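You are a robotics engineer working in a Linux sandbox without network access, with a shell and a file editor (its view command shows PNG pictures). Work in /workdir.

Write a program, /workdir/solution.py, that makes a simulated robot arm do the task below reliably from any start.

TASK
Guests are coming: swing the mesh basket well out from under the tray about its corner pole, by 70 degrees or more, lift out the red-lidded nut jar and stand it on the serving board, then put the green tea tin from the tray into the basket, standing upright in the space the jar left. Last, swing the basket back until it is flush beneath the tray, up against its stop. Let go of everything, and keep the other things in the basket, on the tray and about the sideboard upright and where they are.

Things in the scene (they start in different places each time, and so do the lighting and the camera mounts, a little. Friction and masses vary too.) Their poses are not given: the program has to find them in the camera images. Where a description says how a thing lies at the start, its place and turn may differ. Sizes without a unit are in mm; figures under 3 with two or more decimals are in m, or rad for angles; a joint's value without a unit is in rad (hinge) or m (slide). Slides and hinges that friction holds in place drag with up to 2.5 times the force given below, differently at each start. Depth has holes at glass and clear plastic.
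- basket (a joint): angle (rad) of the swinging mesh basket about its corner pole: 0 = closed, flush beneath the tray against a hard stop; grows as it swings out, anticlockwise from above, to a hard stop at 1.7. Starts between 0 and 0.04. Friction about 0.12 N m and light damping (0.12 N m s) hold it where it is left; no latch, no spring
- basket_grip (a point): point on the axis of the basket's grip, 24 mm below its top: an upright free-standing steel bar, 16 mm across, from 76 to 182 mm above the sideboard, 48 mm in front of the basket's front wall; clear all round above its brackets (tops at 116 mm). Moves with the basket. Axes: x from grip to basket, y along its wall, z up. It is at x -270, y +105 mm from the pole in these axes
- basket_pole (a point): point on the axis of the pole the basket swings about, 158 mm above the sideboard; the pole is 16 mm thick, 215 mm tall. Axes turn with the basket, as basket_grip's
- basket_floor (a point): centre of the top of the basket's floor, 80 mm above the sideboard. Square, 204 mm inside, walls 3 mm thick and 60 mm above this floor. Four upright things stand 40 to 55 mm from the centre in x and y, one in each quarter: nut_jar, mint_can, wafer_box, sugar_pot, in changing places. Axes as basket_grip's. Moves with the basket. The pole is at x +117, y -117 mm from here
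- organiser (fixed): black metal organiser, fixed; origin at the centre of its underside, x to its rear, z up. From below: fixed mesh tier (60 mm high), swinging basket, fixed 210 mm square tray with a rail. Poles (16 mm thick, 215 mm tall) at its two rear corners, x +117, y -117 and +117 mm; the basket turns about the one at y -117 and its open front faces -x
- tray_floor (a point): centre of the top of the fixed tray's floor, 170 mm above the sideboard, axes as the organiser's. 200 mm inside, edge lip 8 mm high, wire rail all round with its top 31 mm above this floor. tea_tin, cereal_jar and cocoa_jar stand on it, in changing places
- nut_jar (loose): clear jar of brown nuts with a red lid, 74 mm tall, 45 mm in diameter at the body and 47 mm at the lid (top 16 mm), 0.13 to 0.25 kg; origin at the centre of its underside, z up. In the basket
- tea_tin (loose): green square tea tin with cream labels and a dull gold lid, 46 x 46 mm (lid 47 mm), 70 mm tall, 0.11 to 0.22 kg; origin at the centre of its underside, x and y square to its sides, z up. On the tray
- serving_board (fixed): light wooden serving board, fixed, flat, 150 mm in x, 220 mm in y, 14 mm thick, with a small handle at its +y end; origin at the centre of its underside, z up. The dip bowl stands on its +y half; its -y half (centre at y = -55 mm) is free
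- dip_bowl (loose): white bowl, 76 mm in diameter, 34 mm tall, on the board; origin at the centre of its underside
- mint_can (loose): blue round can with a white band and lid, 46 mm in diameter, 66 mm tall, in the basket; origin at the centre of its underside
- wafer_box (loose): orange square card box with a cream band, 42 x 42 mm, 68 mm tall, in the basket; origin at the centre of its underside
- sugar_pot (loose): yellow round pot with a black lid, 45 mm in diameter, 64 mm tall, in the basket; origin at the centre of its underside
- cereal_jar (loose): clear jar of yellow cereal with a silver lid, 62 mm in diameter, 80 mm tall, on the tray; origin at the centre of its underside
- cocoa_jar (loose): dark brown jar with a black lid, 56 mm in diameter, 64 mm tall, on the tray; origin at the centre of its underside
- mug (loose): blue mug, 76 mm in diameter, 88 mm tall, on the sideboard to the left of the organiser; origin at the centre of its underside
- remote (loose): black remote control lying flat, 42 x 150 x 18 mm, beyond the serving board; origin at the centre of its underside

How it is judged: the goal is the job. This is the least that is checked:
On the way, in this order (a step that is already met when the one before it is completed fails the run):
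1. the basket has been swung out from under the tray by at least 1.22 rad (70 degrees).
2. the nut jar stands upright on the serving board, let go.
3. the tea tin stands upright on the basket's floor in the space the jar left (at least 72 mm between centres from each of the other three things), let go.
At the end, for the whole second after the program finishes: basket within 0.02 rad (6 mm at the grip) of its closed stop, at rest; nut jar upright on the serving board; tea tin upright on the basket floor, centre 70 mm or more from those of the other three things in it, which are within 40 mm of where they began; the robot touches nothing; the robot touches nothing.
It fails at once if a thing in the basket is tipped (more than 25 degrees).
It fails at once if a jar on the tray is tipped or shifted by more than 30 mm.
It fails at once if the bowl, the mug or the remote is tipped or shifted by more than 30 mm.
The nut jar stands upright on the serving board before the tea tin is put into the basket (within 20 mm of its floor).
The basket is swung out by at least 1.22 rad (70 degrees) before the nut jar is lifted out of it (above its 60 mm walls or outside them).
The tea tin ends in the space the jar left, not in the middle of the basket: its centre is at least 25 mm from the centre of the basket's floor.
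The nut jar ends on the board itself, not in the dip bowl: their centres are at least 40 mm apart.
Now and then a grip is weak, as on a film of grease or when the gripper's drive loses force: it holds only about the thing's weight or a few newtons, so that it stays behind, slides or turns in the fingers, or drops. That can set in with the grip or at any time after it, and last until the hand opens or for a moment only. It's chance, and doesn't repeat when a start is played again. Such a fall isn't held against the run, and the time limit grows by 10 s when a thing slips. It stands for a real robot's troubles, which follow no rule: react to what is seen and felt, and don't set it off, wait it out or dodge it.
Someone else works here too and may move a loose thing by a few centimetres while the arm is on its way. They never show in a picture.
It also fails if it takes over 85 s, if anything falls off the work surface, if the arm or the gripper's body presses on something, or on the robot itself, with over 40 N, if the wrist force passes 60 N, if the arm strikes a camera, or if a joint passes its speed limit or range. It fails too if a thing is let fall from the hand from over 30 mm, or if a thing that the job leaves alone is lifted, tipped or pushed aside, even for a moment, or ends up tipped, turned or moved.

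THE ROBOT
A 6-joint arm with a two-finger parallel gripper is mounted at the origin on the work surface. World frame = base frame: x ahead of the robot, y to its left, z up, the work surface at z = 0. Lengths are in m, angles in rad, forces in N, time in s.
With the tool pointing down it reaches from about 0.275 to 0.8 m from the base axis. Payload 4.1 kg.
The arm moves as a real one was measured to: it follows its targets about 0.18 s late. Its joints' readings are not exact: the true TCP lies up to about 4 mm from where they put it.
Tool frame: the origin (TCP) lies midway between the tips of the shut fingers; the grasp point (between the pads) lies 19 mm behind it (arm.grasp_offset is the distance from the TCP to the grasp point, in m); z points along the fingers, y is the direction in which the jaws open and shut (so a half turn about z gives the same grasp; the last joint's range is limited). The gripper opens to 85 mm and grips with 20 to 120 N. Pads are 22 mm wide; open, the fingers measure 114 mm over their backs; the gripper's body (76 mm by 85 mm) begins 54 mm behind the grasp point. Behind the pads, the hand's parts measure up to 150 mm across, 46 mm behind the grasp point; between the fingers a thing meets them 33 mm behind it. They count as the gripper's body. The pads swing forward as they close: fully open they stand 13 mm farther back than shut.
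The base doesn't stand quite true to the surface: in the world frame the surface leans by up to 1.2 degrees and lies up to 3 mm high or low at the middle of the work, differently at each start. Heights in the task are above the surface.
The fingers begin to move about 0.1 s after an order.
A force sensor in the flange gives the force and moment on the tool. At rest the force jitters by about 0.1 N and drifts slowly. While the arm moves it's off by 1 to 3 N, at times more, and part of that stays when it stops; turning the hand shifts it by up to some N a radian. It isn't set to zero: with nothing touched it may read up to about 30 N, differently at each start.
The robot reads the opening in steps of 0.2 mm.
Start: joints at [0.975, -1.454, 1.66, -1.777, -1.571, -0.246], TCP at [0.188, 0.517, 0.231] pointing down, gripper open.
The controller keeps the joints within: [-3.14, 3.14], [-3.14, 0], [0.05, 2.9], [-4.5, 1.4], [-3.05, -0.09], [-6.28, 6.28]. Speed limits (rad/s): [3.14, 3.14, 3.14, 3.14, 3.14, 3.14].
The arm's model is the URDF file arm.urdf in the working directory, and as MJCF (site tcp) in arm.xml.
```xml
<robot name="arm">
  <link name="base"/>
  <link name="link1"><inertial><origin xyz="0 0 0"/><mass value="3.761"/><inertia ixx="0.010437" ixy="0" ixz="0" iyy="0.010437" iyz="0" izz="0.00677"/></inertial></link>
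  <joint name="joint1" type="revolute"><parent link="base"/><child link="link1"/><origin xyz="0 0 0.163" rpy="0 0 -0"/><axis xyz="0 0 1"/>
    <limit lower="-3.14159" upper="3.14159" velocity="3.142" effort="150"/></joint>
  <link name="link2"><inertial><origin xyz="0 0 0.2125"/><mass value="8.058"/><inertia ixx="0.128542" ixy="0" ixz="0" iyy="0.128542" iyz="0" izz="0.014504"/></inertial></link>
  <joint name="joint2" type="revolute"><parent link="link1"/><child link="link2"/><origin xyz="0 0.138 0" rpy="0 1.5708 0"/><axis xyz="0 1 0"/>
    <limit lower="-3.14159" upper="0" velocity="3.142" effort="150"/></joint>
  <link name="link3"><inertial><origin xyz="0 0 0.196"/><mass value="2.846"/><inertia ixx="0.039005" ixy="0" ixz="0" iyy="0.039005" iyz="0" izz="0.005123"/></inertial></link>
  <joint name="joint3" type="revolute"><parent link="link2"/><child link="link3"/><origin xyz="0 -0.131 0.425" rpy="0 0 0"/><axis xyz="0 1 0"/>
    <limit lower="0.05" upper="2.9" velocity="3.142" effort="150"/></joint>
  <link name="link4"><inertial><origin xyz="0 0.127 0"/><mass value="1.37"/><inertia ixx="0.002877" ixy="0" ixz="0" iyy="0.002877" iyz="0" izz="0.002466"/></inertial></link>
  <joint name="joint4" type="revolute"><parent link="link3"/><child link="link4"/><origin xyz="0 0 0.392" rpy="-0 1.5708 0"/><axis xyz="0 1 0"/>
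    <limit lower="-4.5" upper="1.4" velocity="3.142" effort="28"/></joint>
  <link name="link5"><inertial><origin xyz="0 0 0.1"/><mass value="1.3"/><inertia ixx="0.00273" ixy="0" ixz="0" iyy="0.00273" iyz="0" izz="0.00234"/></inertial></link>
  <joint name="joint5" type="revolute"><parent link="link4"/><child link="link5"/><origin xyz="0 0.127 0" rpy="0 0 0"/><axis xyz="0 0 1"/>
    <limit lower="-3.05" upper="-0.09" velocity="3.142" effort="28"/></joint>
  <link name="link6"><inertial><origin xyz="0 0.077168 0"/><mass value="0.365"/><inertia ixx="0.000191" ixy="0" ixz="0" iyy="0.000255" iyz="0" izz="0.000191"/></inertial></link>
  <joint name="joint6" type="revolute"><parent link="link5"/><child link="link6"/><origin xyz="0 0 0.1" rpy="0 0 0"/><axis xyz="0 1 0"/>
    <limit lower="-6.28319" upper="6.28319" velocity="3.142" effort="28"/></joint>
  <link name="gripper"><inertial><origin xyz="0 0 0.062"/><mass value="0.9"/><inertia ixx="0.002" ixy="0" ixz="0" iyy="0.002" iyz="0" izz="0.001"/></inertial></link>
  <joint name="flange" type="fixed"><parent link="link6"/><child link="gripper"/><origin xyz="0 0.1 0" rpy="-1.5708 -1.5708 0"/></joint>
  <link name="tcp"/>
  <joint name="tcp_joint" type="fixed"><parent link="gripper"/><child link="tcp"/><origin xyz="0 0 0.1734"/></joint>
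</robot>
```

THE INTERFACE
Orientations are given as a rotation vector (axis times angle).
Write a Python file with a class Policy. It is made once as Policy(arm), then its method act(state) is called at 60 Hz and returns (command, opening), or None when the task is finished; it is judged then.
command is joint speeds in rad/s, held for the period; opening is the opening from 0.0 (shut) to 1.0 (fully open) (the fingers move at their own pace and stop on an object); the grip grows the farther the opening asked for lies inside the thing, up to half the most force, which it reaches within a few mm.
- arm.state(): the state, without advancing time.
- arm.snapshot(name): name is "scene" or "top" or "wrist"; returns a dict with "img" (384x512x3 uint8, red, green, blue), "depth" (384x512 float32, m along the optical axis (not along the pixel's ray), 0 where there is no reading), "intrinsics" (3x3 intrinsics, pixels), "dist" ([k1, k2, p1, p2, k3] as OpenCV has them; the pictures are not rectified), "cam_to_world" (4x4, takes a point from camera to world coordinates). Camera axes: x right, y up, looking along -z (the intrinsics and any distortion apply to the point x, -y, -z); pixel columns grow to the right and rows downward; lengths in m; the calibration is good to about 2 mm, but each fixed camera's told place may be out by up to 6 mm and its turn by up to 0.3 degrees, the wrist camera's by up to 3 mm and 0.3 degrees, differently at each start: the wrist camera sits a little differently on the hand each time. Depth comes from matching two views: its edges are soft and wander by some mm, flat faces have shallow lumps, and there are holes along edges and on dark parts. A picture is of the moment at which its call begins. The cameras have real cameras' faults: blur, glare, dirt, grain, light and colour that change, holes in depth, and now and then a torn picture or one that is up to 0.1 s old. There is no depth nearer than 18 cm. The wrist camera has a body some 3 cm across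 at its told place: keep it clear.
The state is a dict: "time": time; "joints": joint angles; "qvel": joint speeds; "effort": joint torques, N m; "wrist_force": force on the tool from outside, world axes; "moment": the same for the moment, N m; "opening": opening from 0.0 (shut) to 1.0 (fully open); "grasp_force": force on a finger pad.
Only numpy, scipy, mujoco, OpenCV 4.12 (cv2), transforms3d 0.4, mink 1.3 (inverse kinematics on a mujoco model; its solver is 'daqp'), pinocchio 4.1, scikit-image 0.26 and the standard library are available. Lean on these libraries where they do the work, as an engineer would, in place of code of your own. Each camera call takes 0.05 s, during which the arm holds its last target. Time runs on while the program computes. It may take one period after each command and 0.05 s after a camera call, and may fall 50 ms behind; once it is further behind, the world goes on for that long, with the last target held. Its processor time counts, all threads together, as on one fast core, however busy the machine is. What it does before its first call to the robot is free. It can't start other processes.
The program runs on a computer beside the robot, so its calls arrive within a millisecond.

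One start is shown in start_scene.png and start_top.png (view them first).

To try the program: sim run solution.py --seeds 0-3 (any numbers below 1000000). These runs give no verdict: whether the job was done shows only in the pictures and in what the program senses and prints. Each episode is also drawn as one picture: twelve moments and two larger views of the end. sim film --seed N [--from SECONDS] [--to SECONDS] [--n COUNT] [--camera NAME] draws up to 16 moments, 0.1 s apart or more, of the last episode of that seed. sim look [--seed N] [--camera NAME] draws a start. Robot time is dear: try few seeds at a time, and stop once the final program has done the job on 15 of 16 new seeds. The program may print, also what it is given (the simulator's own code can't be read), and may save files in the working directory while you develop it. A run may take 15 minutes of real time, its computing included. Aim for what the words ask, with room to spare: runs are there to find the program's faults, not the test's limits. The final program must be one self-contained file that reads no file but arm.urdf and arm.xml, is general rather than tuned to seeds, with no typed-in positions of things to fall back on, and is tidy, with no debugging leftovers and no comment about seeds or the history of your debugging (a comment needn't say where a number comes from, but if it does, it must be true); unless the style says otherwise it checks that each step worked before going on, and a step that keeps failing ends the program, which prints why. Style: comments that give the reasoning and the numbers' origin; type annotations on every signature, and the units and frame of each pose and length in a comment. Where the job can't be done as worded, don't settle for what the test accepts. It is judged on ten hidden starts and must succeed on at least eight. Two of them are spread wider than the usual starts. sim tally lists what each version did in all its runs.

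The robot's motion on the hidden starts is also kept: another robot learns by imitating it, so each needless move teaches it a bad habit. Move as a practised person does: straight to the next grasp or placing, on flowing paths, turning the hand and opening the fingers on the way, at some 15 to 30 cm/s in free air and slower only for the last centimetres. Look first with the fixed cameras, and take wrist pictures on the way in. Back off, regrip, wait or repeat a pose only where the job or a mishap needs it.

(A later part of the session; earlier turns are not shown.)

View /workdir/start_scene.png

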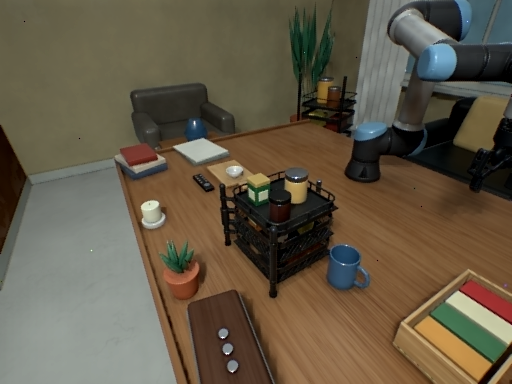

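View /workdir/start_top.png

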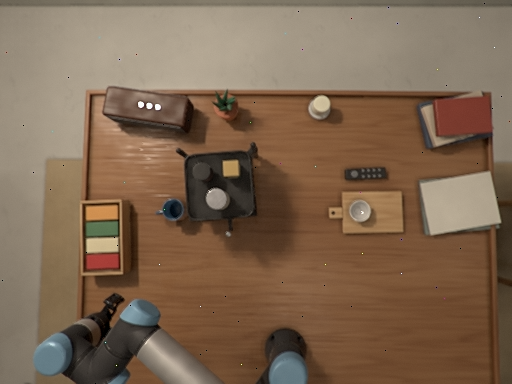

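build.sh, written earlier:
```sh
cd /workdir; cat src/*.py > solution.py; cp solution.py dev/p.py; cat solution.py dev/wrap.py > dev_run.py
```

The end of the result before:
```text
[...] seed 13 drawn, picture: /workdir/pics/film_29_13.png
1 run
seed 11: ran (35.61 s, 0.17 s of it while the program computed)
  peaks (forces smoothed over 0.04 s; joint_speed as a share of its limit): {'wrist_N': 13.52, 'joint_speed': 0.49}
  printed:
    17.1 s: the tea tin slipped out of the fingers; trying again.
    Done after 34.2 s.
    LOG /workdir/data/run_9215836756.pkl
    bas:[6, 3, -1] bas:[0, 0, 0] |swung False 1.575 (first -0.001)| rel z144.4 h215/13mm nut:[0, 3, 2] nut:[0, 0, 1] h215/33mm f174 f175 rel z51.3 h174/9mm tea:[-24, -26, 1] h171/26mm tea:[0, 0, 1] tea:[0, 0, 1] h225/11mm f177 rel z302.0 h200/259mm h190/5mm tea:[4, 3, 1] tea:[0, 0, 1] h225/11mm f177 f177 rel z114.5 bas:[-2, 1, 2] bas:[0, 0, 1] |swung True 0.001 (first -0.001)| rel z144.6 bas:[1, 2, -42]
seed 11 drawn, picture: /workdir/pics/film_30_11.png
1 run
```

```bash
cd /workdir; PYTHONPATH=dev python - <<'E'
from sub import *
sub('src/d_job.py',
('''        # Shutting aims past the stop, and creeps from 4 mm before the farthest out that it can be.
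        start, slow_from = organiser.angle_of(robot.pose), min(scene.first_angle, 0.025) + 0.014
''','''        # Shutting aims past the stop, and creeps from the farthest out that the cameras' errors can put it:
        # 6 mm beyond where the basket began, or 12 mm beyond where the tray says it is.
        start, slow_from = organiser.angle_of(robot.pose), min(scene.first_angle + 0.022, 0.04)
'''),
("slow_from), CREEP, SWING)","slow_from), 1.4 * CREEP, SWING)"),
('''0.02 rad allows for the cameras.
        if not stopped or scene.angle > scene.first_angle + 0.02:''','''0.03 rad allows for the cameras.
        if not stopped or scene.angle > scene.first_angle + 0.03:'''))
E
export LC_ALL=C; bash build.sh; python dev/plot.py data/run_9183556733.pkl; sim run dev_run.py --seeds 20-27
```

View /workdir/pics/c.png

```text
seed 20: ran (25.79 s, 0.16 s of it while the program computed)
  peaks (forces smoothed over 0.04 s; joint_speed as a share of its limit): {'wrist_N': 19.7, 'joint_speed': 0.57}
  printed:
    Done after 24.4 s.
    LOG /workdir/data/run_9264317823.pkl
    bas:[0, 7, -2] bas:[0, -1, -1] |swung False 1.578 (first 0.026)| rel z143.2 h235/13mm nut:[-3, -5, -1]! nut:[-3, -3, -1] h235/40mm f172 f172 rel z51.3 h269/13mm tea:[-1, -1, 1] tea:[0, 0, 1] h270/8mm f178 f178 rel z112.2 bas:[-2, 0, 0] bas:[0, -1, 0] |swung True 0.011 (first 0.026)| rel z144.3 bas:[0, 1, -42]
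seed 21: ran (26.66 s, 0.11 s of it while the program computed)
  peaks (forces smoothed over 0.04 s; joint_speed as a share of its limit): {'wrist_N': 17.28, 'joint_speed': 0.51}
  printed:
    Done after 25.3 s.
    LOG /workdir/data/run_9268234049.pkl
    bas:[-7, -1, 0] bas:[0, -1, 0] |swung False 1.572 (first 0.031)| rel z145.3 h305/11mm nut:[1, -4, 0] nut:[0, 0, 0] h290/43mm f172 f172 rel z54.4 h269/10mm tea:[-1, -3, 0] tea:[0, -1, 0] h300/11mm fnan f177 rel z113.5 bas:[-3, -1, 2] bas:[0, 0, 1] |swung True 0.010 (first 0.031)| rel z144.4 bas:[0, 1, -42]
seed 22: ran (27.05 s, 0.12 s of it while the program computed)
  peaks (forces smoothed over 0.04 s; joint_speed as a share of its limit): {'wrist_N': 13.76, 'joint_speed': 0.49}
  printed:
    Done after 25.7 s.
    LOG /workdir/data/run_9266705006.pkl
    bas:[2, 3, -5] bas:[0, -1, -3] |swung False 1.580 (first 0.017)| rel z145.2 h230/11mm nut:[2, 0, 1] nut:[0, 0, 0] h230/36mm f174 f174 rel z52.9 h287/13mm tea:[-2, 4, 1] tea:[0, 0, 1] h310/11mm f178 f177 rel z113.8 bas:[-1, 2, 2] bas:[0, 0, 1] |swung True 0.003 (first 0.017)| rel z144.5 bas:[0, 1, -42]
seed 23: ran (26.47 s, 0.12 s of it while the program computed)
  peaks (forces smoothed over 0.04 s; joint_speed as a share of its limit): {'wrist_N': 15.16, 'joint_speed': 0.5}
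  printed:
    Done after 25.1 s.
    LOG /workdir/data/run_9264960124.pkl
    bas:[-2, 5, 8] bas:[0, 0, 4] |swung False 1.577 (first 0.024)| rel z145.0 h210/14mm nut:[3, -1, 1] nut:[0, 0, 1] h215/34mm f173 f173 rel z53.7 h150/21mm tea:[1, 0, 1] tea:[0, 0, 0] h224/11mm f177 f177 rel z114.1 bas:[-2, 1, 2] bas:[0, 0, 1] |swung True 0.002 (first 0.024)| rel z144.5 bas:[1, 1, -42]
seed 24: ran (28.97 s, 0.09 s of it while the program computed)
  peaks (forces smoothed over 0.04 s; joint_speed as a share of its limit): {'wrist_N': 15.57, 'joint_speed': 0.54}
  printed:
    3.1 s: the fingers did not close on the basket's grip; trying again.
    Done after 27.6 s.
    LOG /workdir/data/run_9290326866.pkl
    bas:[1, -3, 1] bas:[-1, -5, 1] rel z144.0 bas:[-2, -5, 0] bas:[0, 0, 0] |swung False 1.578 (first 0.022)| rel z145.8 h225/10mm nut:[6, -5, 1] nut:[0, 2, 1] h235/33mm f172 f173 rel z54.6 h282/12mm tea:[6, 0, 2] tea:[0, 0, 1] h310/11mm f177 f177 rel z114.2 bas:[2, -2, 3] bas:[0, 0, 1] |swung True -0.006 (first 0.022)| rel z144.7 bas:[0, -2, -42]
seed 25: ran (12.61 s, 0.09 s of it while the program computed)
  peaks (forces smoothed over 0.04 s; joint_speed as a share of its limit): {'wrist_N': 9.38, 'joint_speed': 0.55}
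  printed:
    3.0 s: the fingers did not close on the basket's grip; trying again.
    5.1 s: the fingers did not close on the basket's grip; trying again.
    7.2 s: the fingers did not close on the basket's grip; trying again.
    9.2 s: the fingers did not close on the basket's grip; trying again.
    Stopped: stage OPEN failed 5 times, last because the fingers did not close on the basket's grip.
    LOG /workdir/data/run_9281635795.pkl
    bas:[3, -1, 12] bas:[0, 0, 6] rel z144.0 bas:[-2, -5, 0] bas:[0, 0, 0] rel z144.2 bas:[-4, -9, 0] bas:[0, 0, 0] rel z144.2 bas:[-5, -14, 0] bas:[0, 0, 0] rel z144.1 bas:[2, 4, 0] bas:[0, 0, 0]
seed 26: ran (27.65 s, 0.1 s of it while the program computed)
  peaks (forces smoothed over 0.04 s; joint_speed as a share of its limit): {'wrist_N': 13.53, 'joint_speed': 0.51}
  printed:
    Done after 26.3 s.
    LOG /workdir/data/run_9292983461.pkl
    bas:[5, 1, 4] bas:[0, 0, 2] |swung False 1.577 (first 0.032)| rel z145.5 h235/16mm nut:[3, 2, 2] nut:[1, 0, 1] h235/37mm f174 f174 rel z53.8 h260/15mm tea:[0, 3, 2] tea:[0, 0, 1] h235/11mm f177 f176 rel z115.1 bas:[-1, 2, 3] bas:[0, 0, 1] |swung True -0.001 (first 0.032)| rel z144.6 bas:[0, 0, -42]
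seed 27: ran (26.01 s, 0.11 s of it while the program computed)
  peaks (forces smoothed over 0.04 s; joint_speed as a share of its limit): {'wrist_N': 19.08, 'joint_speed': 0.53}
  printed:
    Done after 24.7 s.
    LOG /workdir/data/run_9292610918.pkl
    bas:[-3, 6, 3] bas:[-1, 0, 1] |swung False 1.571 (first 0.037)| rel z143.1 h325/14mm nut:[1, -6, -1] nut:[1, 0, 0] h295/49mm f173 f173 rel z49.4 h327/9mm tea:[0, -3, 1] tea:[0, 0, 1] h310/10mm f176 f173 rel z116.8 bas:[-4, -2, -1] bas:[0, 0, 0] |swung True 0.010 (first 0.037)| rel z144.5 bas:[1, 3, -42]
seed 20 drawn, picture: /workdir/pics/film_38_20.png
seed 21 drawn, picture: /workdir/pics/film_38_21.png
seed 22 drawn, picture: /workdir/pics/film_38_22.png
seed 23 drawn, picture: /workdir/pics/film_38_23.png
seed 24 drawn, picture: /workdir/pics/film_38_24.png
seed 25 drawn, picture: /workdir/pics/film_38_25.png
seed 26 drawn, picture: /workdir/pics/film_38_26.png
seed 27 drawn, picture: /workdir/pics/film_38_27.png
8 run
```

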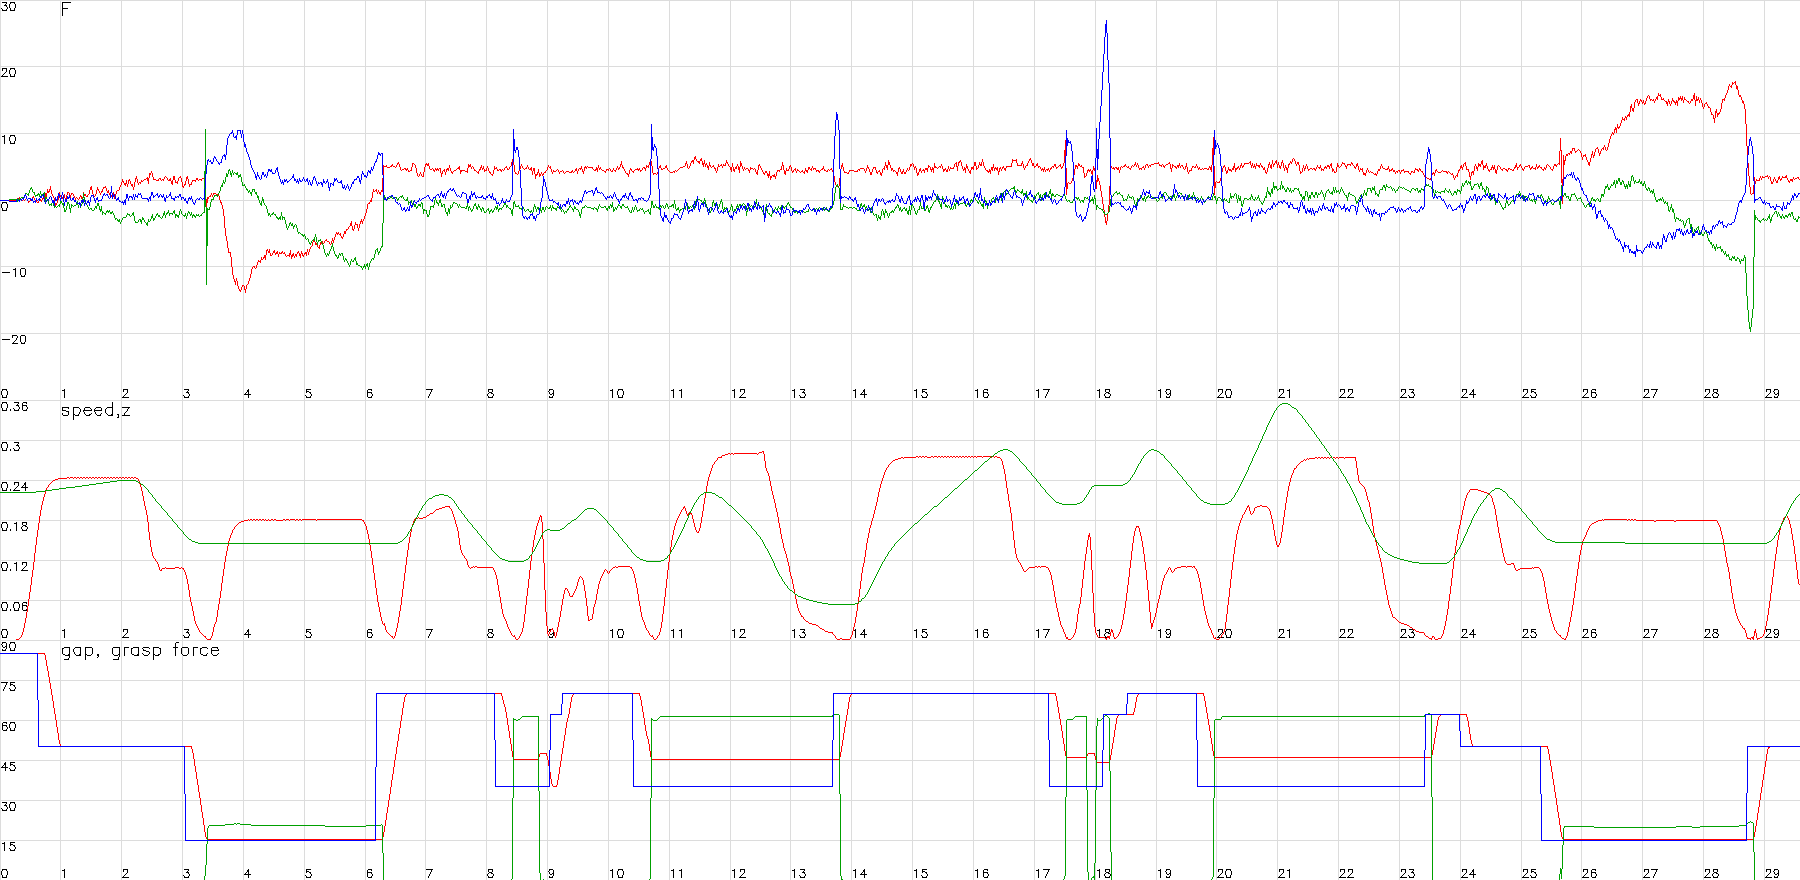

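```bash
cd /workdir; cat > dev/t5.py <<'E'
import glob,pickle
from p import *
np.set_printoptions(precision=1,suppress=True,linewidth=170)
m=mujoco.MjModel.from_xml_path('arm.xml');d=mujoco.MjData(m)
HE=np.array([[0.0003,0.9452,0.3264,0.0841],[1,-0.0001,-0.0004,-0.0096],[-0.0003,0.3264,-0.9452,-0.1439],[0,0,0,1]])
n=0;rays=None;J=[]
for f in sorted(glob.glob('data/run_92[6-9]*')):
    L,S=pickle.load(open(f,'rb'))
    for nm,st,T,x in S:
        if nm!='wrist':continue
        d.qpos[:]=st['joints'];mujoco.mj_kinematics(m,d);A=np.eye(4);A[:3,:3]=d.site_xmat[0].reshape(3,3);A[:3,3]=d.site_xpos[0]
        e=(x['cam_to_world'][:3,3]-(A@HE)[:3,3])*1000;n+=1
        if rays is None: rays=pixel_rays(x)
        v=make_view(x,rays,T);h=v.height
        lv=[(np.sum(abs(h-z)<.016),z) for z in (0,.08,.17)];z=max(lv)[1];dz=1000*(np.median(h[abs(h-z)<.016])-z)
        if length(e)>1 or (abs(dz)>4 and st['time']>4 and z>0): print(f[-12:],round(st['time'],2),e,z,round(dz,1))
print(n)
E
python dev/t5.py
```

```text
64317823.pkl 7.03 [ 13.  -15.6   5.8] 0 -1.3
64317823.pkl 16.64 [ 6.6 17.8  9. ] 0.08 -0.6
64317823.pkl 24.39 [ 0.2 -0.1 -6.7] 0 -0.4
64960124.pkl 14.48 [ -0.5 -19.3   1. ] 0.17 0.9
64960124.pkl 17.15 [-1.3 18.8  7.2] 0 -0.1
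66705006.pkl 9.28 [ -0.2  -0.  -12.3] 0 0.4
66705006.pkl 10.57 [ 2.3 13.7 10.4] 0 1.8
66705006.pkl 14.55 [-1.8 -6.1  6.3] 0.17 1.0
66705006.pkl 20.27 [-0.2  5.6  6.4] 0 2.1
68234049.pkl 16.41 [ -0.3  -0.1 -13.8] 0.17 0.5
68234049.pkl 17.29 [-0.4 12.3 12.6] 0 0.3
81635795.pkl 4.28 [0.3 0.5 3.8] 0 -0.4
81635795.pkl 6.14 [-0.1 -0.5 -1.7] 0 -0.3
90326866.pkl 2.11 [-8.  20.2  4.7] 0 0.8
90326866.pkl 9.66 [ 3.5 -7.5  8.6] 0 -0.1
90326866.pkl 12.94 [-1.4  7.9 14.6] 0 3.4
90326866.pkl 19.16 [2.9 5.1 7.3] 0.08 1.6
90326866.pkl 22.02 [-0.2  3.4  4.1] 0 2.8
90326866.pkl 27.62 [ 0.2  0.1 -6.7] 0 0.1
92610918.pkl 15.29 [ 0.   0.1 -7.8] 0.17 1.4
92610918.pkl 16.49 [ 1.5 10.6  5.9] 0.08 -0.5
92983461.pkl 7.65 [ 0.9 -6.5  7.8] 0.08 2.1
92983461.pkl 17.92 [0.3 2.8 7.2] 0.08 2.3
103
```

```bash
cd /workdir; PYTHONPATH=dev python - <<'E'
from sub import *
sub('src/d_job.py',
("rises, sure = [0.0], False","sure = False"),
('''                    rises.append(seen.centre[2] - top.centre[2])  # the median sheds a stale picture's height
                    robot.aim[:3] = np.r_[(seen.centre - top.centre)[:2], np.median(rises)]
''','''                    robot.aim[:3] = seen.centre - top.centre
'''),
('''            if len(rises) == 1 and seen is None and attempt >= 1:
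''','''            if seen is None and attempt >= 2:
'''),
('''    def close_on(self, gap: float, squeeze: float, check: Optional[Kind]) -> Steps:
        """Close to `gap` (m) until the pads press with `squeeze` (N).
''','''    def close_on(self, gap: float, holding: Callable[[], bool], check: Optional[Kind]) -> Steps:
        """Close to `gap` (m), and return whether `holding` came true in time.
'''),
("        yield from robot.wait(0.7, lambda: robot.squeeze > squeeze)\n","        return (yield from robot.wait(0.7, holding))\n"),
('''        yield from self.close_on(HELD_WIDTHS[0] - 0.005, WEAK_SQUEEZE, check)
        if not HELD_WIDTHS[0] < robot.width < HELD_WIDTHS[1]:
            raise Mishap(STAGE_OF[kind], f"the fingers closed to {robot.width * 1000:.0f} mm at the {kind.name}")
        if robot.squeeze < WEAK_SQUEEZE:
            raise Mishap(STAGE_OF[kind], f"the grip on the {kind.name} is weak")
''','''        narrow, wide = HELD_WIDTHS

        def holding() -> bool:
            return narrow < robot.width < wide and robot.squeeze > WEAK_SQUEEZE

        if not (yield from self.close_on(narrow - 0.005, holding, check)):
            raise Mishap(STAGE_OF[kind], f"the grip on the {kind.name} reads {robot.width * 1000:.0f} mm and {robot.squeeze:.0f} N")
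'''),
('''        yield from self.close_on(BAR_WIDTH - 0.001, 2.0, TEA_TIN if still_open else None)
        if robot.squeeze < 0.5 or robot.width > BAR_WIDTH + 0.006:
''','''        if not (yield from self.close_on(BAR_WIDTH - 0.001, lambda: robot.width < BAR_WIDTH + 0.001 and robot.squeeze > 0.5,
                                         TEA_TIN if still_open else None)):
'''))
sub('src/c_move.py',
("        for _ in range(60):  # raise whichever end the tightest place is nearer to\n","        for _ in range(80):\n"),
('''            share = np.clip(2 * np.argmin(spare) / len(spare) - 0.5, 0, 1)
            leave, enter = leave + 0.008 * (1 - share), enter + 0.008 * share
''','''            # Raise the end that lifts the tightest place most for the path it adds; the lower end adds less.
            share = length((over[2 * np.argmin(spare)] - start)[:2]) / max(length((goal - start)[:2]), 1e-6)
            slope = (leave - enter) / max(length((over[-1] - over[0])[:3]), 1e-6)
            if (1 - share) * (1 - slope) > share * (1 + slope):
                leave += 0.006
            else:
                enter += 0.006
'''))
E
export LC_ALL=C; bash build.sh; sed -n '/^def arch/,/^class Robot/p;/^# -* the job/,/^    def stand_up/p' solution.py
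```

```text
def arch(first: Array, last: Array, rising: bool) -> Array:
    """Poses of one curve from `first`, leaving upwards if `rising`, to `last`, arriving downwards."""
    span = length((last - first) * POSE_SCALE)
    rise = min(0.035, span / 3)  # m that a bend's corner stands above its end
    corners = at_height(first, first[2] + rise * rising), at_height(last, last[2] + rise)
    cut = min(0.5, 0.12 / max(span, 1e-6))  # each bend takes up to 12 cm of the way across
    inner = corners[0] + cut * (corners[1] - corners[0]), corners[1] + cut * (corners[0] - corners[1])
    t = np.linspace(0, 1, 21)[:, None]
    bends = [(1 - t) ** 2 * a + 2 * t * (1 - t) * b + t ** 2 * c
             for a, b, c in ((first, corners[0], inner[0]), (inner[1], corners[1], last))]
    return np.vstack([bends[0], np.linspace(*inner, 2 + int(span * (1 - 2 * cut) / 0.01)), bends[1]])


def hand_boxes(gap: float, hang: float = 0.0, span: float = LID_WIDTH) -> Array:
    """The hand as boxes open to the top, with its pads `gap` (m) apart.

    A thing in them hangs `hang` (m) below the TCP and measures `span` (m) along the heading.
    Rows: centre along the heading, half sizes along the heading and the jaws, underside above the TCP (m).
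    Pads, widest part and body are as described, with two steps between the first two; then the camera.
    """
    back, tips = gap / 2 + 0.0145, 0.013 * (gap / STROKE) ** 2  # the pads swing back as they open
    boxes = [(0, 0.011, back, tips), (0, 0.014, back + 0.008, tips + 0.029), (0, 0.018, back + 0.016, tips + 0.042),
             (0, 0.020, 0.075, 0.059), (0, 0.038, 0.043, 0.073), (0.052, 0.052, 0.030, 0.122)]
    if hang:
        boxes.append((0, span / 2, LID_WIDTH / 2, -hang))
    return np.array(boxes)


def clearance(poses: Array, boxes: Array, posts: Array) -> Array:
    """For each of `poses` (hand upright), the least distance (m) from the hand to `posts` (x, y, radius, top)."""
    x, y = (posts[:, i] - poses[:, i, None] for i in (0, 1))
    cos, sin = np.cos(poses[:, 3, None]), np.sin(poses[:, 3, None])
    forward = np.abs((cos * x + sin * y)[..., None] - boxes[:, 0]) - boxes[:, 1]
    across = np.abs(cos * y - sin * x)[..., None] - boxes[:, 2]
    beside = np.sqrt(np.maximum(forward, 0) ** 2 + np.maximum(across, 0) ** 2) - posts[:, 2, None]
    above = (poses[:, 2, None] - posts[:, 3])[..., None] + boxes[:, 3]
    return np.where(above > 0, np.sqrt(np.maximum(beside, 0) ** 2 + above ** 2), beside).min(axis=(1, 2))


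def plan(start: Array, goal: Array, lift: float, drop: float, boxes: Array, posts: Array) -> Route:
    """Straight up from `start` by `lift` or more, over all `posts`, and straight down by `drop` or more (m)."""
    leave, enter = start[2] + lift, goal[2] + drop
    if length((goal - start)[:2]) < 0.003 and abs(goal[3] - start[3]) < 0.03 and start[2] > enter - 0.005:
        up, over = start[None], start[None]  # already above the goal
    else:
        for _ in range(80):
            over = arch(at_height(start, leave), at_height(goal, enter), leave > start[2])
            # 20 mm to spare in mid-flight, where the late arm cuts corners; 10 mm at the ends.
            order = np.arange(0, len(over), 2)
            wanted = np.minimum(0.010 + 0.001 * np.minimum(order, order[::-1]), 0.020)
            spare = clearance(over[order], boxes, posts) - wanted
            if spare.min() >= 0:
                break
            # Raise the end that lifts the tightest place most for the path it adds; the lower end adds less.
            share = length((over[2 * np.argmin(spare)] - start)[:2]) / max(length((goal - start)[:2]), 1e-6)
            slope = (leave - enter) / max(length((over[-1] - over[0])[:3]), 1e-6)
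            if (1 - share) * (1 - slope) > share * (1 + slope):
                leave += 0.006
            else:
                enter += 0.006
        up = np.linspace(start, over[0], 15)
    down = np.linspace(over[-1], goal, 120)
    limits = np.r_[np.full(len(up), LIFT), np.full(len(over) + len(down), CRUISE)]
    return Route.through(np.vstack([up, over, down]), limits).eased(drop, DESCENT)


class Robot:
# ---------------------------------------------------------------- the job

# rad, in order of preference: all well past the 1.22 asked for, clear of the tray, and short of the stop at 1.7.
OPEN_ANGLES = (1.58, 1.52, 1.63, 1.46)
TIN_RELEASE_GAP = 0.062  # m; opening no wider keeps the fingers off the basket's walls
OVERRUN = 0.008  # m that a placing route goes on below where the touch is expected
SLIDE = 0.032  # m that a thing can slide down the pads and still be held
FOOT_ROW = {NUT_JAR: 173, TEA_TIN: 177}  # what `foot_row` was measured to be in a firm grip, give or take 5
SLIDE_ROWS = 10  # rows that it must climb to mean a slide
FIRM_SQUEEZE, WEAK_SQUEEZE = 55.0, 18.0  # N; a full grip reads 60, things were seen to hold at 30 and to slide at 7
HELD_WIDTHS = (0.040, 0.051)  # m; squeezed, the lids read 45 to 46 mm and the jar's body 42.5
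ANY_HEADING = np.radians(np.arange(0, 360, 5))
ATTEMPTS = 5  # at each stage
STAGE_OF = {NUT_JAR: Stage.JAR, TEA_TIN: Stage.TIN}


class Job:
    """The four stages, each checked, with the way back from what can go wrong in them."""

    def __init__(self, arm: Any) -> None:
        self.robot = Robot(arm)
        self.registered = False  # whether the wrist camera has corrected the top camera's error yet

    def run(self) -> Steps:
        robot = self.robot
        shot = robot.long_shot()
        robot.adopt(fit_table(robot.view_of("top", shot)))
        self.scene = Scene(robot.view_of("top", shot))
        self.open_angle = self.lay_out()

        stages = (self.open_basket, self.serve_jar, self.stow_tin, self.shut_basket)
        stage, mishaps = 0, [0] * len(stages)
        while stage < len(stages):
            try:
                yield from stages[stage]()
                stage += 1
            except Mishap as mishap:
                stage = mishap.stage
                mishaps[stage] += 1
                if mishaps[stage] == ATTEMPTS:
                    raise Failure(f"stage {stage.name} failed {ATTEMPTS} times, last because {mishap}") from mishap
                print(f"{robot.state['time']:.1f} s: {mishap}; trying again.")
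                yield from self.let_go(max(robot.gap, TIN_RELEASE_GAP))
                if stage in (Stage.OPEN, Stage.SHUT):
                    self.see_basket_angle((yield from robot.look("top")))
        print(f"Done after {robot.state['time']:.1f} s.")

    def lay_out(self) -> float:
        """Choose the jar's spot on the board and return the angle (rad) to swing to.

        The open basket's grip can overhang the board, so the spot gives way to it, and then the angle.
        """
        scene, hang = self.scene, NUT_JAR.height - GRASP_DEPTH
        places = np.array([[x, y] for x in (0, -0.02, 0.02, -0.04, 0.04) for y in (-0.055, -0.075)])  # board axes
        headings = np.radians(np.arange(150, 300, 15))
        options = []
        for angle in OPEN_ANGLES:
            scene.angle = angle
            posts = scene.posts()
            for place in places:
                spot = scene.on_board(place)
                poses = upright_poses(spot + [0, 0, hang], headings)
                room = min(clearance(poses, hand_boxes(NUT_JAR.gap, hang), posts).max(), scene.room_from_swing(spot), 0.02)
                options.append((room - 0.1 * length(place - places[0]), angle, spot))
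            if max(merit for merit, _, _ in options) > 0.012:
                break
        scene.angle = scene.first_angle
        _, angle, scene.jar_spot = max(options, key=lambda option: option[0])
        return angle

    # ---- the stages

    def open_basket(self) -> Steps:
        robot, scene = self.robot, self.scene
        if scene.angle < self.open_angle - 0.1:
            yield from self.swing(Stage.OPEN)
            yield from robot.wait(0.08)  # with the fingers' own delay, the late arm has arrived when they part
            yield from self.let_go(NUT_JAR.gap)
        view = yield from robot.look("top")
        self.see_basket_angle(view)
        if scene.angle < self.open_angle - 0.1:
            raise Mishap(Stage.OPEN, f"the basket is out by only {scene.angle:.2f} rad")
        scene.see_basket(view)

    def serve_jar(self) -> Steps:
        yield from self.deliver(NUT_JAR)
        self.scene.see_tray((yield from self.robot.look("top")))  # someone may have moved the tin since

    def stow_tin(self) -> Steps:
        yield from self.deliver(TEA_TIN)

    def shut_basket(self) -> Steps:
        robot, scene = self.robot, self.scene
        stopped = yield from self.swing(Stage.SHUT)
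        # The stop can't lie farther out than the basket began; 0.03 rad allows for the cameras.
        if not stopped or scene.angle > scene.first_angle + 0.03:
            raise Mishap(Stage.SHUT, f"the basket did not come up against its stop (at {scene.angle:.3f} rad)")
        yield from self.let_go(GRIP.gap)
        robot.go(Route.line(robot.pose, robot.pose + [0, 0, 0.08, 0, 0], LIFT))
        yield from robot.run()
        yield from robot.wait(0.1)
        grip = find_close_up((yield from robot.look("wrist")), GRIP, robot.pose[:3])
        if grip is None or scene.organiser.angle_of(grip.centre) > scene.angle + 0.018:
            raise Mishap(Stage.SHUT, "the basket did not stay at its stop")

    # ---- reaching and grasping

    def choose_heading(self, position: Array, headings: Array, boxes: Array) -> Array:
        """The upright hand pose at `position` (x, y, z) with the best of `headings` (rad, or whole turns off).

        The cost is the turn from here plus most of the turn on to the open basket's grip, so that the
        hand doesn't turn to and fro. Tightness is added: 4 rad's worth for 5 mm of room, 1 for 14 mm.
        """
        robot, scene = self.robot, self.scene
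        now, last = robot.pose[3], scene.organiser.yaw + self.open_angle + np.pi
        options = np.array([heading for heading in np.r_[wrap(headings - now), wrap(headings - now) - 2 * np.pi] + now
                            if robot.can_turn_to(position, heading) and abs(heading - now) < 4.0])
        poses = upright_poses(position, options)
        room = clearance(poses, boxes, scene.posts(without=position))
        return poses[np.argmin(10 * np.exp(-room / 0.006) + np.abs(options - now) + 0.75 * np.abs(options - last))]

    def grasp_pose(self, kind: Kind, top: Top) -> Array:
        position, organiser = top.centre - [0, 0, GRASP_DEPTH], self.scene.organiser
        if kind is GRIP:  # jaws along the basket's wall and the camera outside: nothing overhangs the tray
            angle = organiser.angle_of(position)
            if angle < 0.1:  # aim 4 mm outwards, so that the closing pads can't jam the basket against its stop
                position[:2] = organiser.pole + turn(0.014) @ (position[:2] - organiser.pole)
            return np.r_[position, organiser.yaw + angle + np.pi, 0.0]
        self.scene.things[kind] = top
        headings = top.yaw + np.arange(4) * np.pi / 2 if kind.square else ANY_HEADING
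        return self.choose_heading(position, headings, hand_boxes(kind.gap))

    def reach(self, stage: Stage, kind: Kind, top: Top) -> Steps:
        """Bring the open fingers around `top`, steering by two wrist pictures on the way in.

        Returns where the top really is (x, y, z), or None if it can't be found there.
        """
        robot = self.robot
        for attempt in range(4):
            goal = self.grasp_pose(kind, top)
            # The way down is straight from `hover` (m) above the top. Starting close by, the hand
            # has to rise before the camera has depth, and higher still if it finds nothing.
            close_by = length((goal - robot.pose)[:2]) < 0.05
            hover = 0.045 + 0.02 * max(attempt - 1, 0) if close_by else 0.03
            boxes = hand_boxes(max(robot.gap, kind.gap))
            robot.go(plan(robot.pose, goal, 0.0, GRASP_DEPTH + hover, boxes, self.scene.posts()))
            yield from robot.run(max(robot.left - 0.06, GRASP_DEPTH + hover + 0.04))  # clear of the last thing
            robot.gap = kind.gap

            sure = False
            # The arm is some 2 cm behind its target, so the second picture is the last that has depth.
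            for above in (hover - 0.003 if close_by else hover + 0.008, 0.018):
                yield from robot.run(GRASP_DEPTH + above)
                expected = top.centre + robot.aim[:3]
                seen = find_close_up((yield from robot.look("wrist")), kind, expected)
                if seen is None:
                    continue
                # A correction must be made before the fingertips come level with the top.
                if length((seen.centre - expected)[:2]) > (0.018 if above > 0.02 else 0.010):
                    top, sure = replace(seen, centre=np.r_[seen.centre[:2], top.centre[2]]), False
                    break
                if seen.whole:
                    robot.aim[:3] = seen.centre - top.centre
                    robot.aim[3] = wrap(seen.yaw - goal[3], np.pi / 2) if kind.square else 0.0
                    sure = True
            if sure:
                yield from self.descend(stage, kind)
                return top.centre + robot.aim[:3]
            if seen is None and attempt >= 2:
                break
        robot.coast()
        return None

    def descend(self, stage: Stage, kind: Kind) -> Steps:
        """Finish a reach, stopping at once if the fingers land on something."""
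        robot = self.robot
        if (yield from robot.run(stop=lambda: robot.jolt()[2] > 7.0)):  # moving, the sensor errs by up to 3 N
            robot.halt()
            raise Mishap(stage, f"the fingers met something on the way down to the {kind.name}")

    def close_on(self, gap: float, holding: Callable[[], bool], check: Optional[Kind]) -> Steps:
        """Close to `gap` (m), and return whether `holding` came true in time.

        Meanwhile the arm is out of the top camera's way, which shows whether `check` stands where it was put.
        """
        robot, scene = self.robot, self.scene
        robot.gap = gap
        if check is not None:
            yield from robot.wait(0.1)
            if scene.is_gone((yield from robot.look("top")), check):
                del scene.things[check]
                raise Mishap(STAGE_OF[check], f"the {check.name} does not stand where it was put")
        return (yield from robot.wait(0.7, holding))

    def take(self, kind: Kind, check: Optional[Kind] = None) -> Steps:
        """Close firmly on the jar or the tin, and make sure of its width and of the squeeze."""
        robot = self.robot
        narrow, wide = HELD_WIDTHS

        def holding() -> bool:
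            return narrow < robot.width < wide and robot.squeeze > WEAK_SQUEEZE

        if not (yield from self.close_on(narrow - 0.005, holding, check)):
            raise Mishap(STAGE_OF[kind], f"the grip on the {kind.name} reads {robot.width * 1000:.0f} mm and {robot.squeeze:.0f} N")

    def let_go(self, gap: float) -> Steps:
        """Open to `gap` (m), and return as soon as the pads are off the thing."""
        robot = self.robot
        clear = min(robot.width + 0.008, gap - 0.002)
        robot.gap = gap
        yield from robot.wait(0.6, lambda: robot.width > clear)

    # ---- the basket

    def see_basket_angle(self, view: View) -> None:
        """The hand knows the angle better, unless the top camera plainly says that the grip got away."""
        seen = find_basket_angle(view, self.scene.organiser)
        if abs(seen - self.scene.angle) > 0.07:
            self.scene.angle = seen

    def swing(self, stage: Stage) -> Steps:
        """Take the grip and lead it round the pole, out or shut. Returns True if it ran into something."""
        robot, scene, organiser = self.robot, self.scene, self.scene.organiser
        expected = np.r_[organiser.on_basket(GRIP_FROM_POLE, scene.angle), GRIP_TOP]
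        found = yield from self.reach(stage, GRIP, Top(expected))
        if found is None:
            raise Mishap(stage, "the basket's grip is not where it was seen")
        if not self.registered:  # the top camera's error is much the same for the whole scene
            robot.rebase(found - expected)
            self.registered = True
        unloaded = robot.force(8)
        # 1 mm inside the bar presses with about 20 N: ample for the hinge's drag, which is 1 N out here.
        still_open = stage is Stage.SHUT and scene.angle > self.open_angle - 0.1
        if not (yield from self.close_on(BAR_WIDTH - 0.001, lambda: robot.width < BAR_WIDTH + 0.001 and robot.squeeze > 0.5,
                                         TEA_TIN if still_open else None)):
            raise Mishap(stage, "the fingers did not close on the basket's grip")

        # Shutting aims past the stop, and creeps from the farthest out that the cameras' errors can put it:
        # 6 mm beyond where the basket began, or 12 mm beyond where the tray says it is.
        start, slow_from = organiser.angle_of(robot.pose), min(scene.first_angle + 0.022, 0.04)
        end, sense = (self.open_angle, 1) if stage is Stage.OPEN else (min(start, 0.0) - 0.04, -1)
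        turns = np.linspace(0.0, end - start, 400)
        poses = np.array([np.r_[organiser.pole + turn(angle) @ (robot.pose[:2] - organiser.pole),
                                robot.pose[2], robot.pose[3] + angle, 0.0] for angle in turns])
        robot.go(Route.through(poses, np.where((sense < 0) & (start + turns < slow_from), 1.4 * CREEP, SWING)))

        def give_and_feel() -> bool:
            """Yield to the hinge outwards and upwards, and tell whether something resists the swing."""
            outward = np.r_[direction(bearing(robot.pose[:2] - organiser.pole)), 0.0]
            for axis in (outward, np.array([0.0, 0.0, 1.0])):
                load = (robot.force(2) - unloaded) @ axis
                # The first 3 N may be the sensor's own. 0.25 mm/s per N settles an arm of some 15 N/mm in 0.3 s.
                robot.nudge(axis * (load - np.clip(load, -3.0, 3.0)) * 0.00025 * PERIOD)
            against = -sense * np.cross([0, 0, 1], outward)
            if sense < 0 and robot.along > 0.004 and organiser.angle_of(robot.actual()) < slow_from + 0.01:
                return robot.jolt() @ against > 6.0
            return robot.along > 0.03 and (robot.force(2) - unloaded) @ against > 25.0  # far above drag and drift

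        stopped = yield from robot.run(stop=give_and_feel)
        if stopped:
            robot.halt()
        scene.angle = organiser.angle_of(robot.pose)
        return stopped

    # ---- the jar and the tin

    def deliver(self, kind: Kind) -> Steps:
        """Pick `kind` up from wherever it is and stand it at its destination."""
        robot, scene = self.robot, self.scene
        if kind not in scene.things:
            yield from self.recover(kind)
        if scene.is_delivered(kind):
            return
        found = yield from self.reach(STAGE_OF[kind], kind, scene.things[kind])
        if found is None:
            del scene.things[kind]
            raise Mishap(STAGE_OF[kind], f"the {kind.name} is not where it was seen")
        scene.things[kind] = Top(found, robot.pose[3])
        yield from self.take(kind, check=NUT_JAR if kind is TEA_TIN else None)

        spot, hang = scene.destination(kind), kind.height - GRASP_DEPTH
        release_gap = TIN_RELEASE_GAP if kind is TEA_TIN else TEA_TIN.gap  # from the board on to the tin
        goal = self.choose_heading(spot + [0, 0, hang], ANY_HEADING, hand_boxes(release_gap, hang))
        yield from self.carry(kind, goal, hang)
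        yield from self.let_go(release_gap)
        scene.things[kind] = Top(spot + [0, 0, kind.height], goal[3])

    def dropped(self) -> bool:
        return self.robot.width < HELD_WIDTHS[0]

    def touched(self) -> bool:
        """Whether the held thing has met a surface; the sensor is the quieter the slower the arm moves."""
        return self.robot.jolt()[2] > (3.0 if self.robot.speed < FEEL + 0.001 else 6.0)

    def carry(self, kind: Kind, goal: Array, hang: float, upright: bool = True) -> Steps:
        """Carry the thing just grasped to the hand pose `goal` and set it down there by touch.

        Its underside is `hang` (m) below the TCP. If it slips at lift-off it is put back;
        if later, it may hang lower, and the hand feels its way over the whole of that stretch.
        """
        robot, scene, stage = self.robot, self.scene, STAGE_OF[kind]
        origin, start = scene.things.pop(kind, None), robot.pose
        beyond = np.array([0, 0, OVERRUN, 0, 0])
        boxes = hand_boxes(LID_WIDTH, hang, LID_WIDTH if upright else kind.height)
        route = plan(start, goal - beyond, 0.03, OVERRUN + 0.03, boxes, scene.posts())
        robot.go(route.eased(OVERRUN + 0.012, FEEL).eased(OVERRUN + 0.003, CREEP))
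        wary = robot.route.eased(OVERRUN + SLIDE, FEEL)

        def slid(view: View) -> bool:
            return upright and foot_row(view) < FOOT_ROW[kind] - SLIDE_ROWS

        def lost() -> bool:
            if robot.squeeze < FIRM_SQUEEZE:
                robot.route = wary
            return self.dropped()

        put_back = ((yield from robot.run(robot.left - 0.07, lambda: robot.squeeze < WEAK_SQUEEZE))
                    or slid((yield from robot.look("wrist"))))
        if put_back:
            yield from self.feel_down(start - beyond)
        elif not (yield from robot.run(0.10, lost)):
            view = yield from robot.look("wrist")
            if slid(view):
                robot.route = wary
            surface = find_level(view, goal[:3] - [0, 0, hang], 0.007)
            robot.aim[2] = 0.0 if surface is None else surface + hang - goal[2]
            # In a weak grip the touch is too faint to feel: the thing slides up the pads until the route ends.
            yield from robot.run(stop=lambda: lost() or self.touched())
            if not self.dropped() and robot.actual()[2] > goal[2] + 0.02:  # too high to trust one touch
                yield from self.feel_down(goal - beyond)

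        robot.brake()
        if put_back and origin is not None:
            scene.things[kind] = origin
        if self.dropped():  # it may stand right under the fingertips
            robot.go(Route.line(robot.pose, at_height(robot.pose, robot.pose[2] + 0.02), LIFT))
            raise Mishap(stage, f"the {kind.name} slipped out of the fingers")
        if put_back:
            raise Mishap(stage, f"the {kind.name} slipped at lift-off and was put back")
        if robot.pose[2] > goal[2] + SLIDE + 0.008:
            raise Failure(f"something is in the way of setting the {kind.name} down")

    def feel_down(self, end: Array) -> Steps:
        """Stop, then lower the held thing slowly towards the hand pose `end` until it touches or is gone."""
        robot = self.robot
        robot.brake()
        robot.go(Route.line(robot.pose, end, FEEL))
        if not (yield from robot.wait(0.25, self.dropped)):  # the sudden stop shakes the force sensor
            yield from robot.run(stop=lambda: self.dropped() or self.touched())

    # ---- after a drop

    def recover(self, kind: Kind) -> Steps:
        """Find a dropped thing with the top camera, and stand it up if it has fallen over."""
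        robot, scene = self.robot, self.scene
        for vantage in (None, -1.2, 0.35):  # rad about the base: where the arm is, then out to each side
            if vantage is not None:
                goal = self.choose_heading(np.r_[0.43 * direction(vantage), 0.22], ANY_HEADING, hand_boxes(robot.gap))
                robot.go(plan(robot.pose, goal, 0.02, 0.0, hand_boxes(robot.gap), scene.posts()))
                yield from robot.run()
            before = None
            for _ in range(12):  # a jar may roll on for seconds: wait until two pictures agree
                yield from robot.wait(0.35)
                view = robot.view_of("top", robot.long_shot())
                seen = scene.find_standing(view, kind) or scene.find_fallen(view, kind)
                if seen is None:
                    break
                if before is not None and length(seen.centre - before.centre) < 0.004:
                    if not 0.28 < length(seen.centre[:2]) < 0.875:
                        raise Failure(f"the {kind.name} has come to rest out of reach")
                    scene.things[kind] = seen if isinstance(seen, Top) else (yield from self.stand_up(kind, seen))
                    return
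                before = seen
        raise Failure(f"the {kind.name} is nowhere to be seen, standing or lying flat")

    def stand_up(self, kind: Kind, fallen: Fallen) -> Steps:
```

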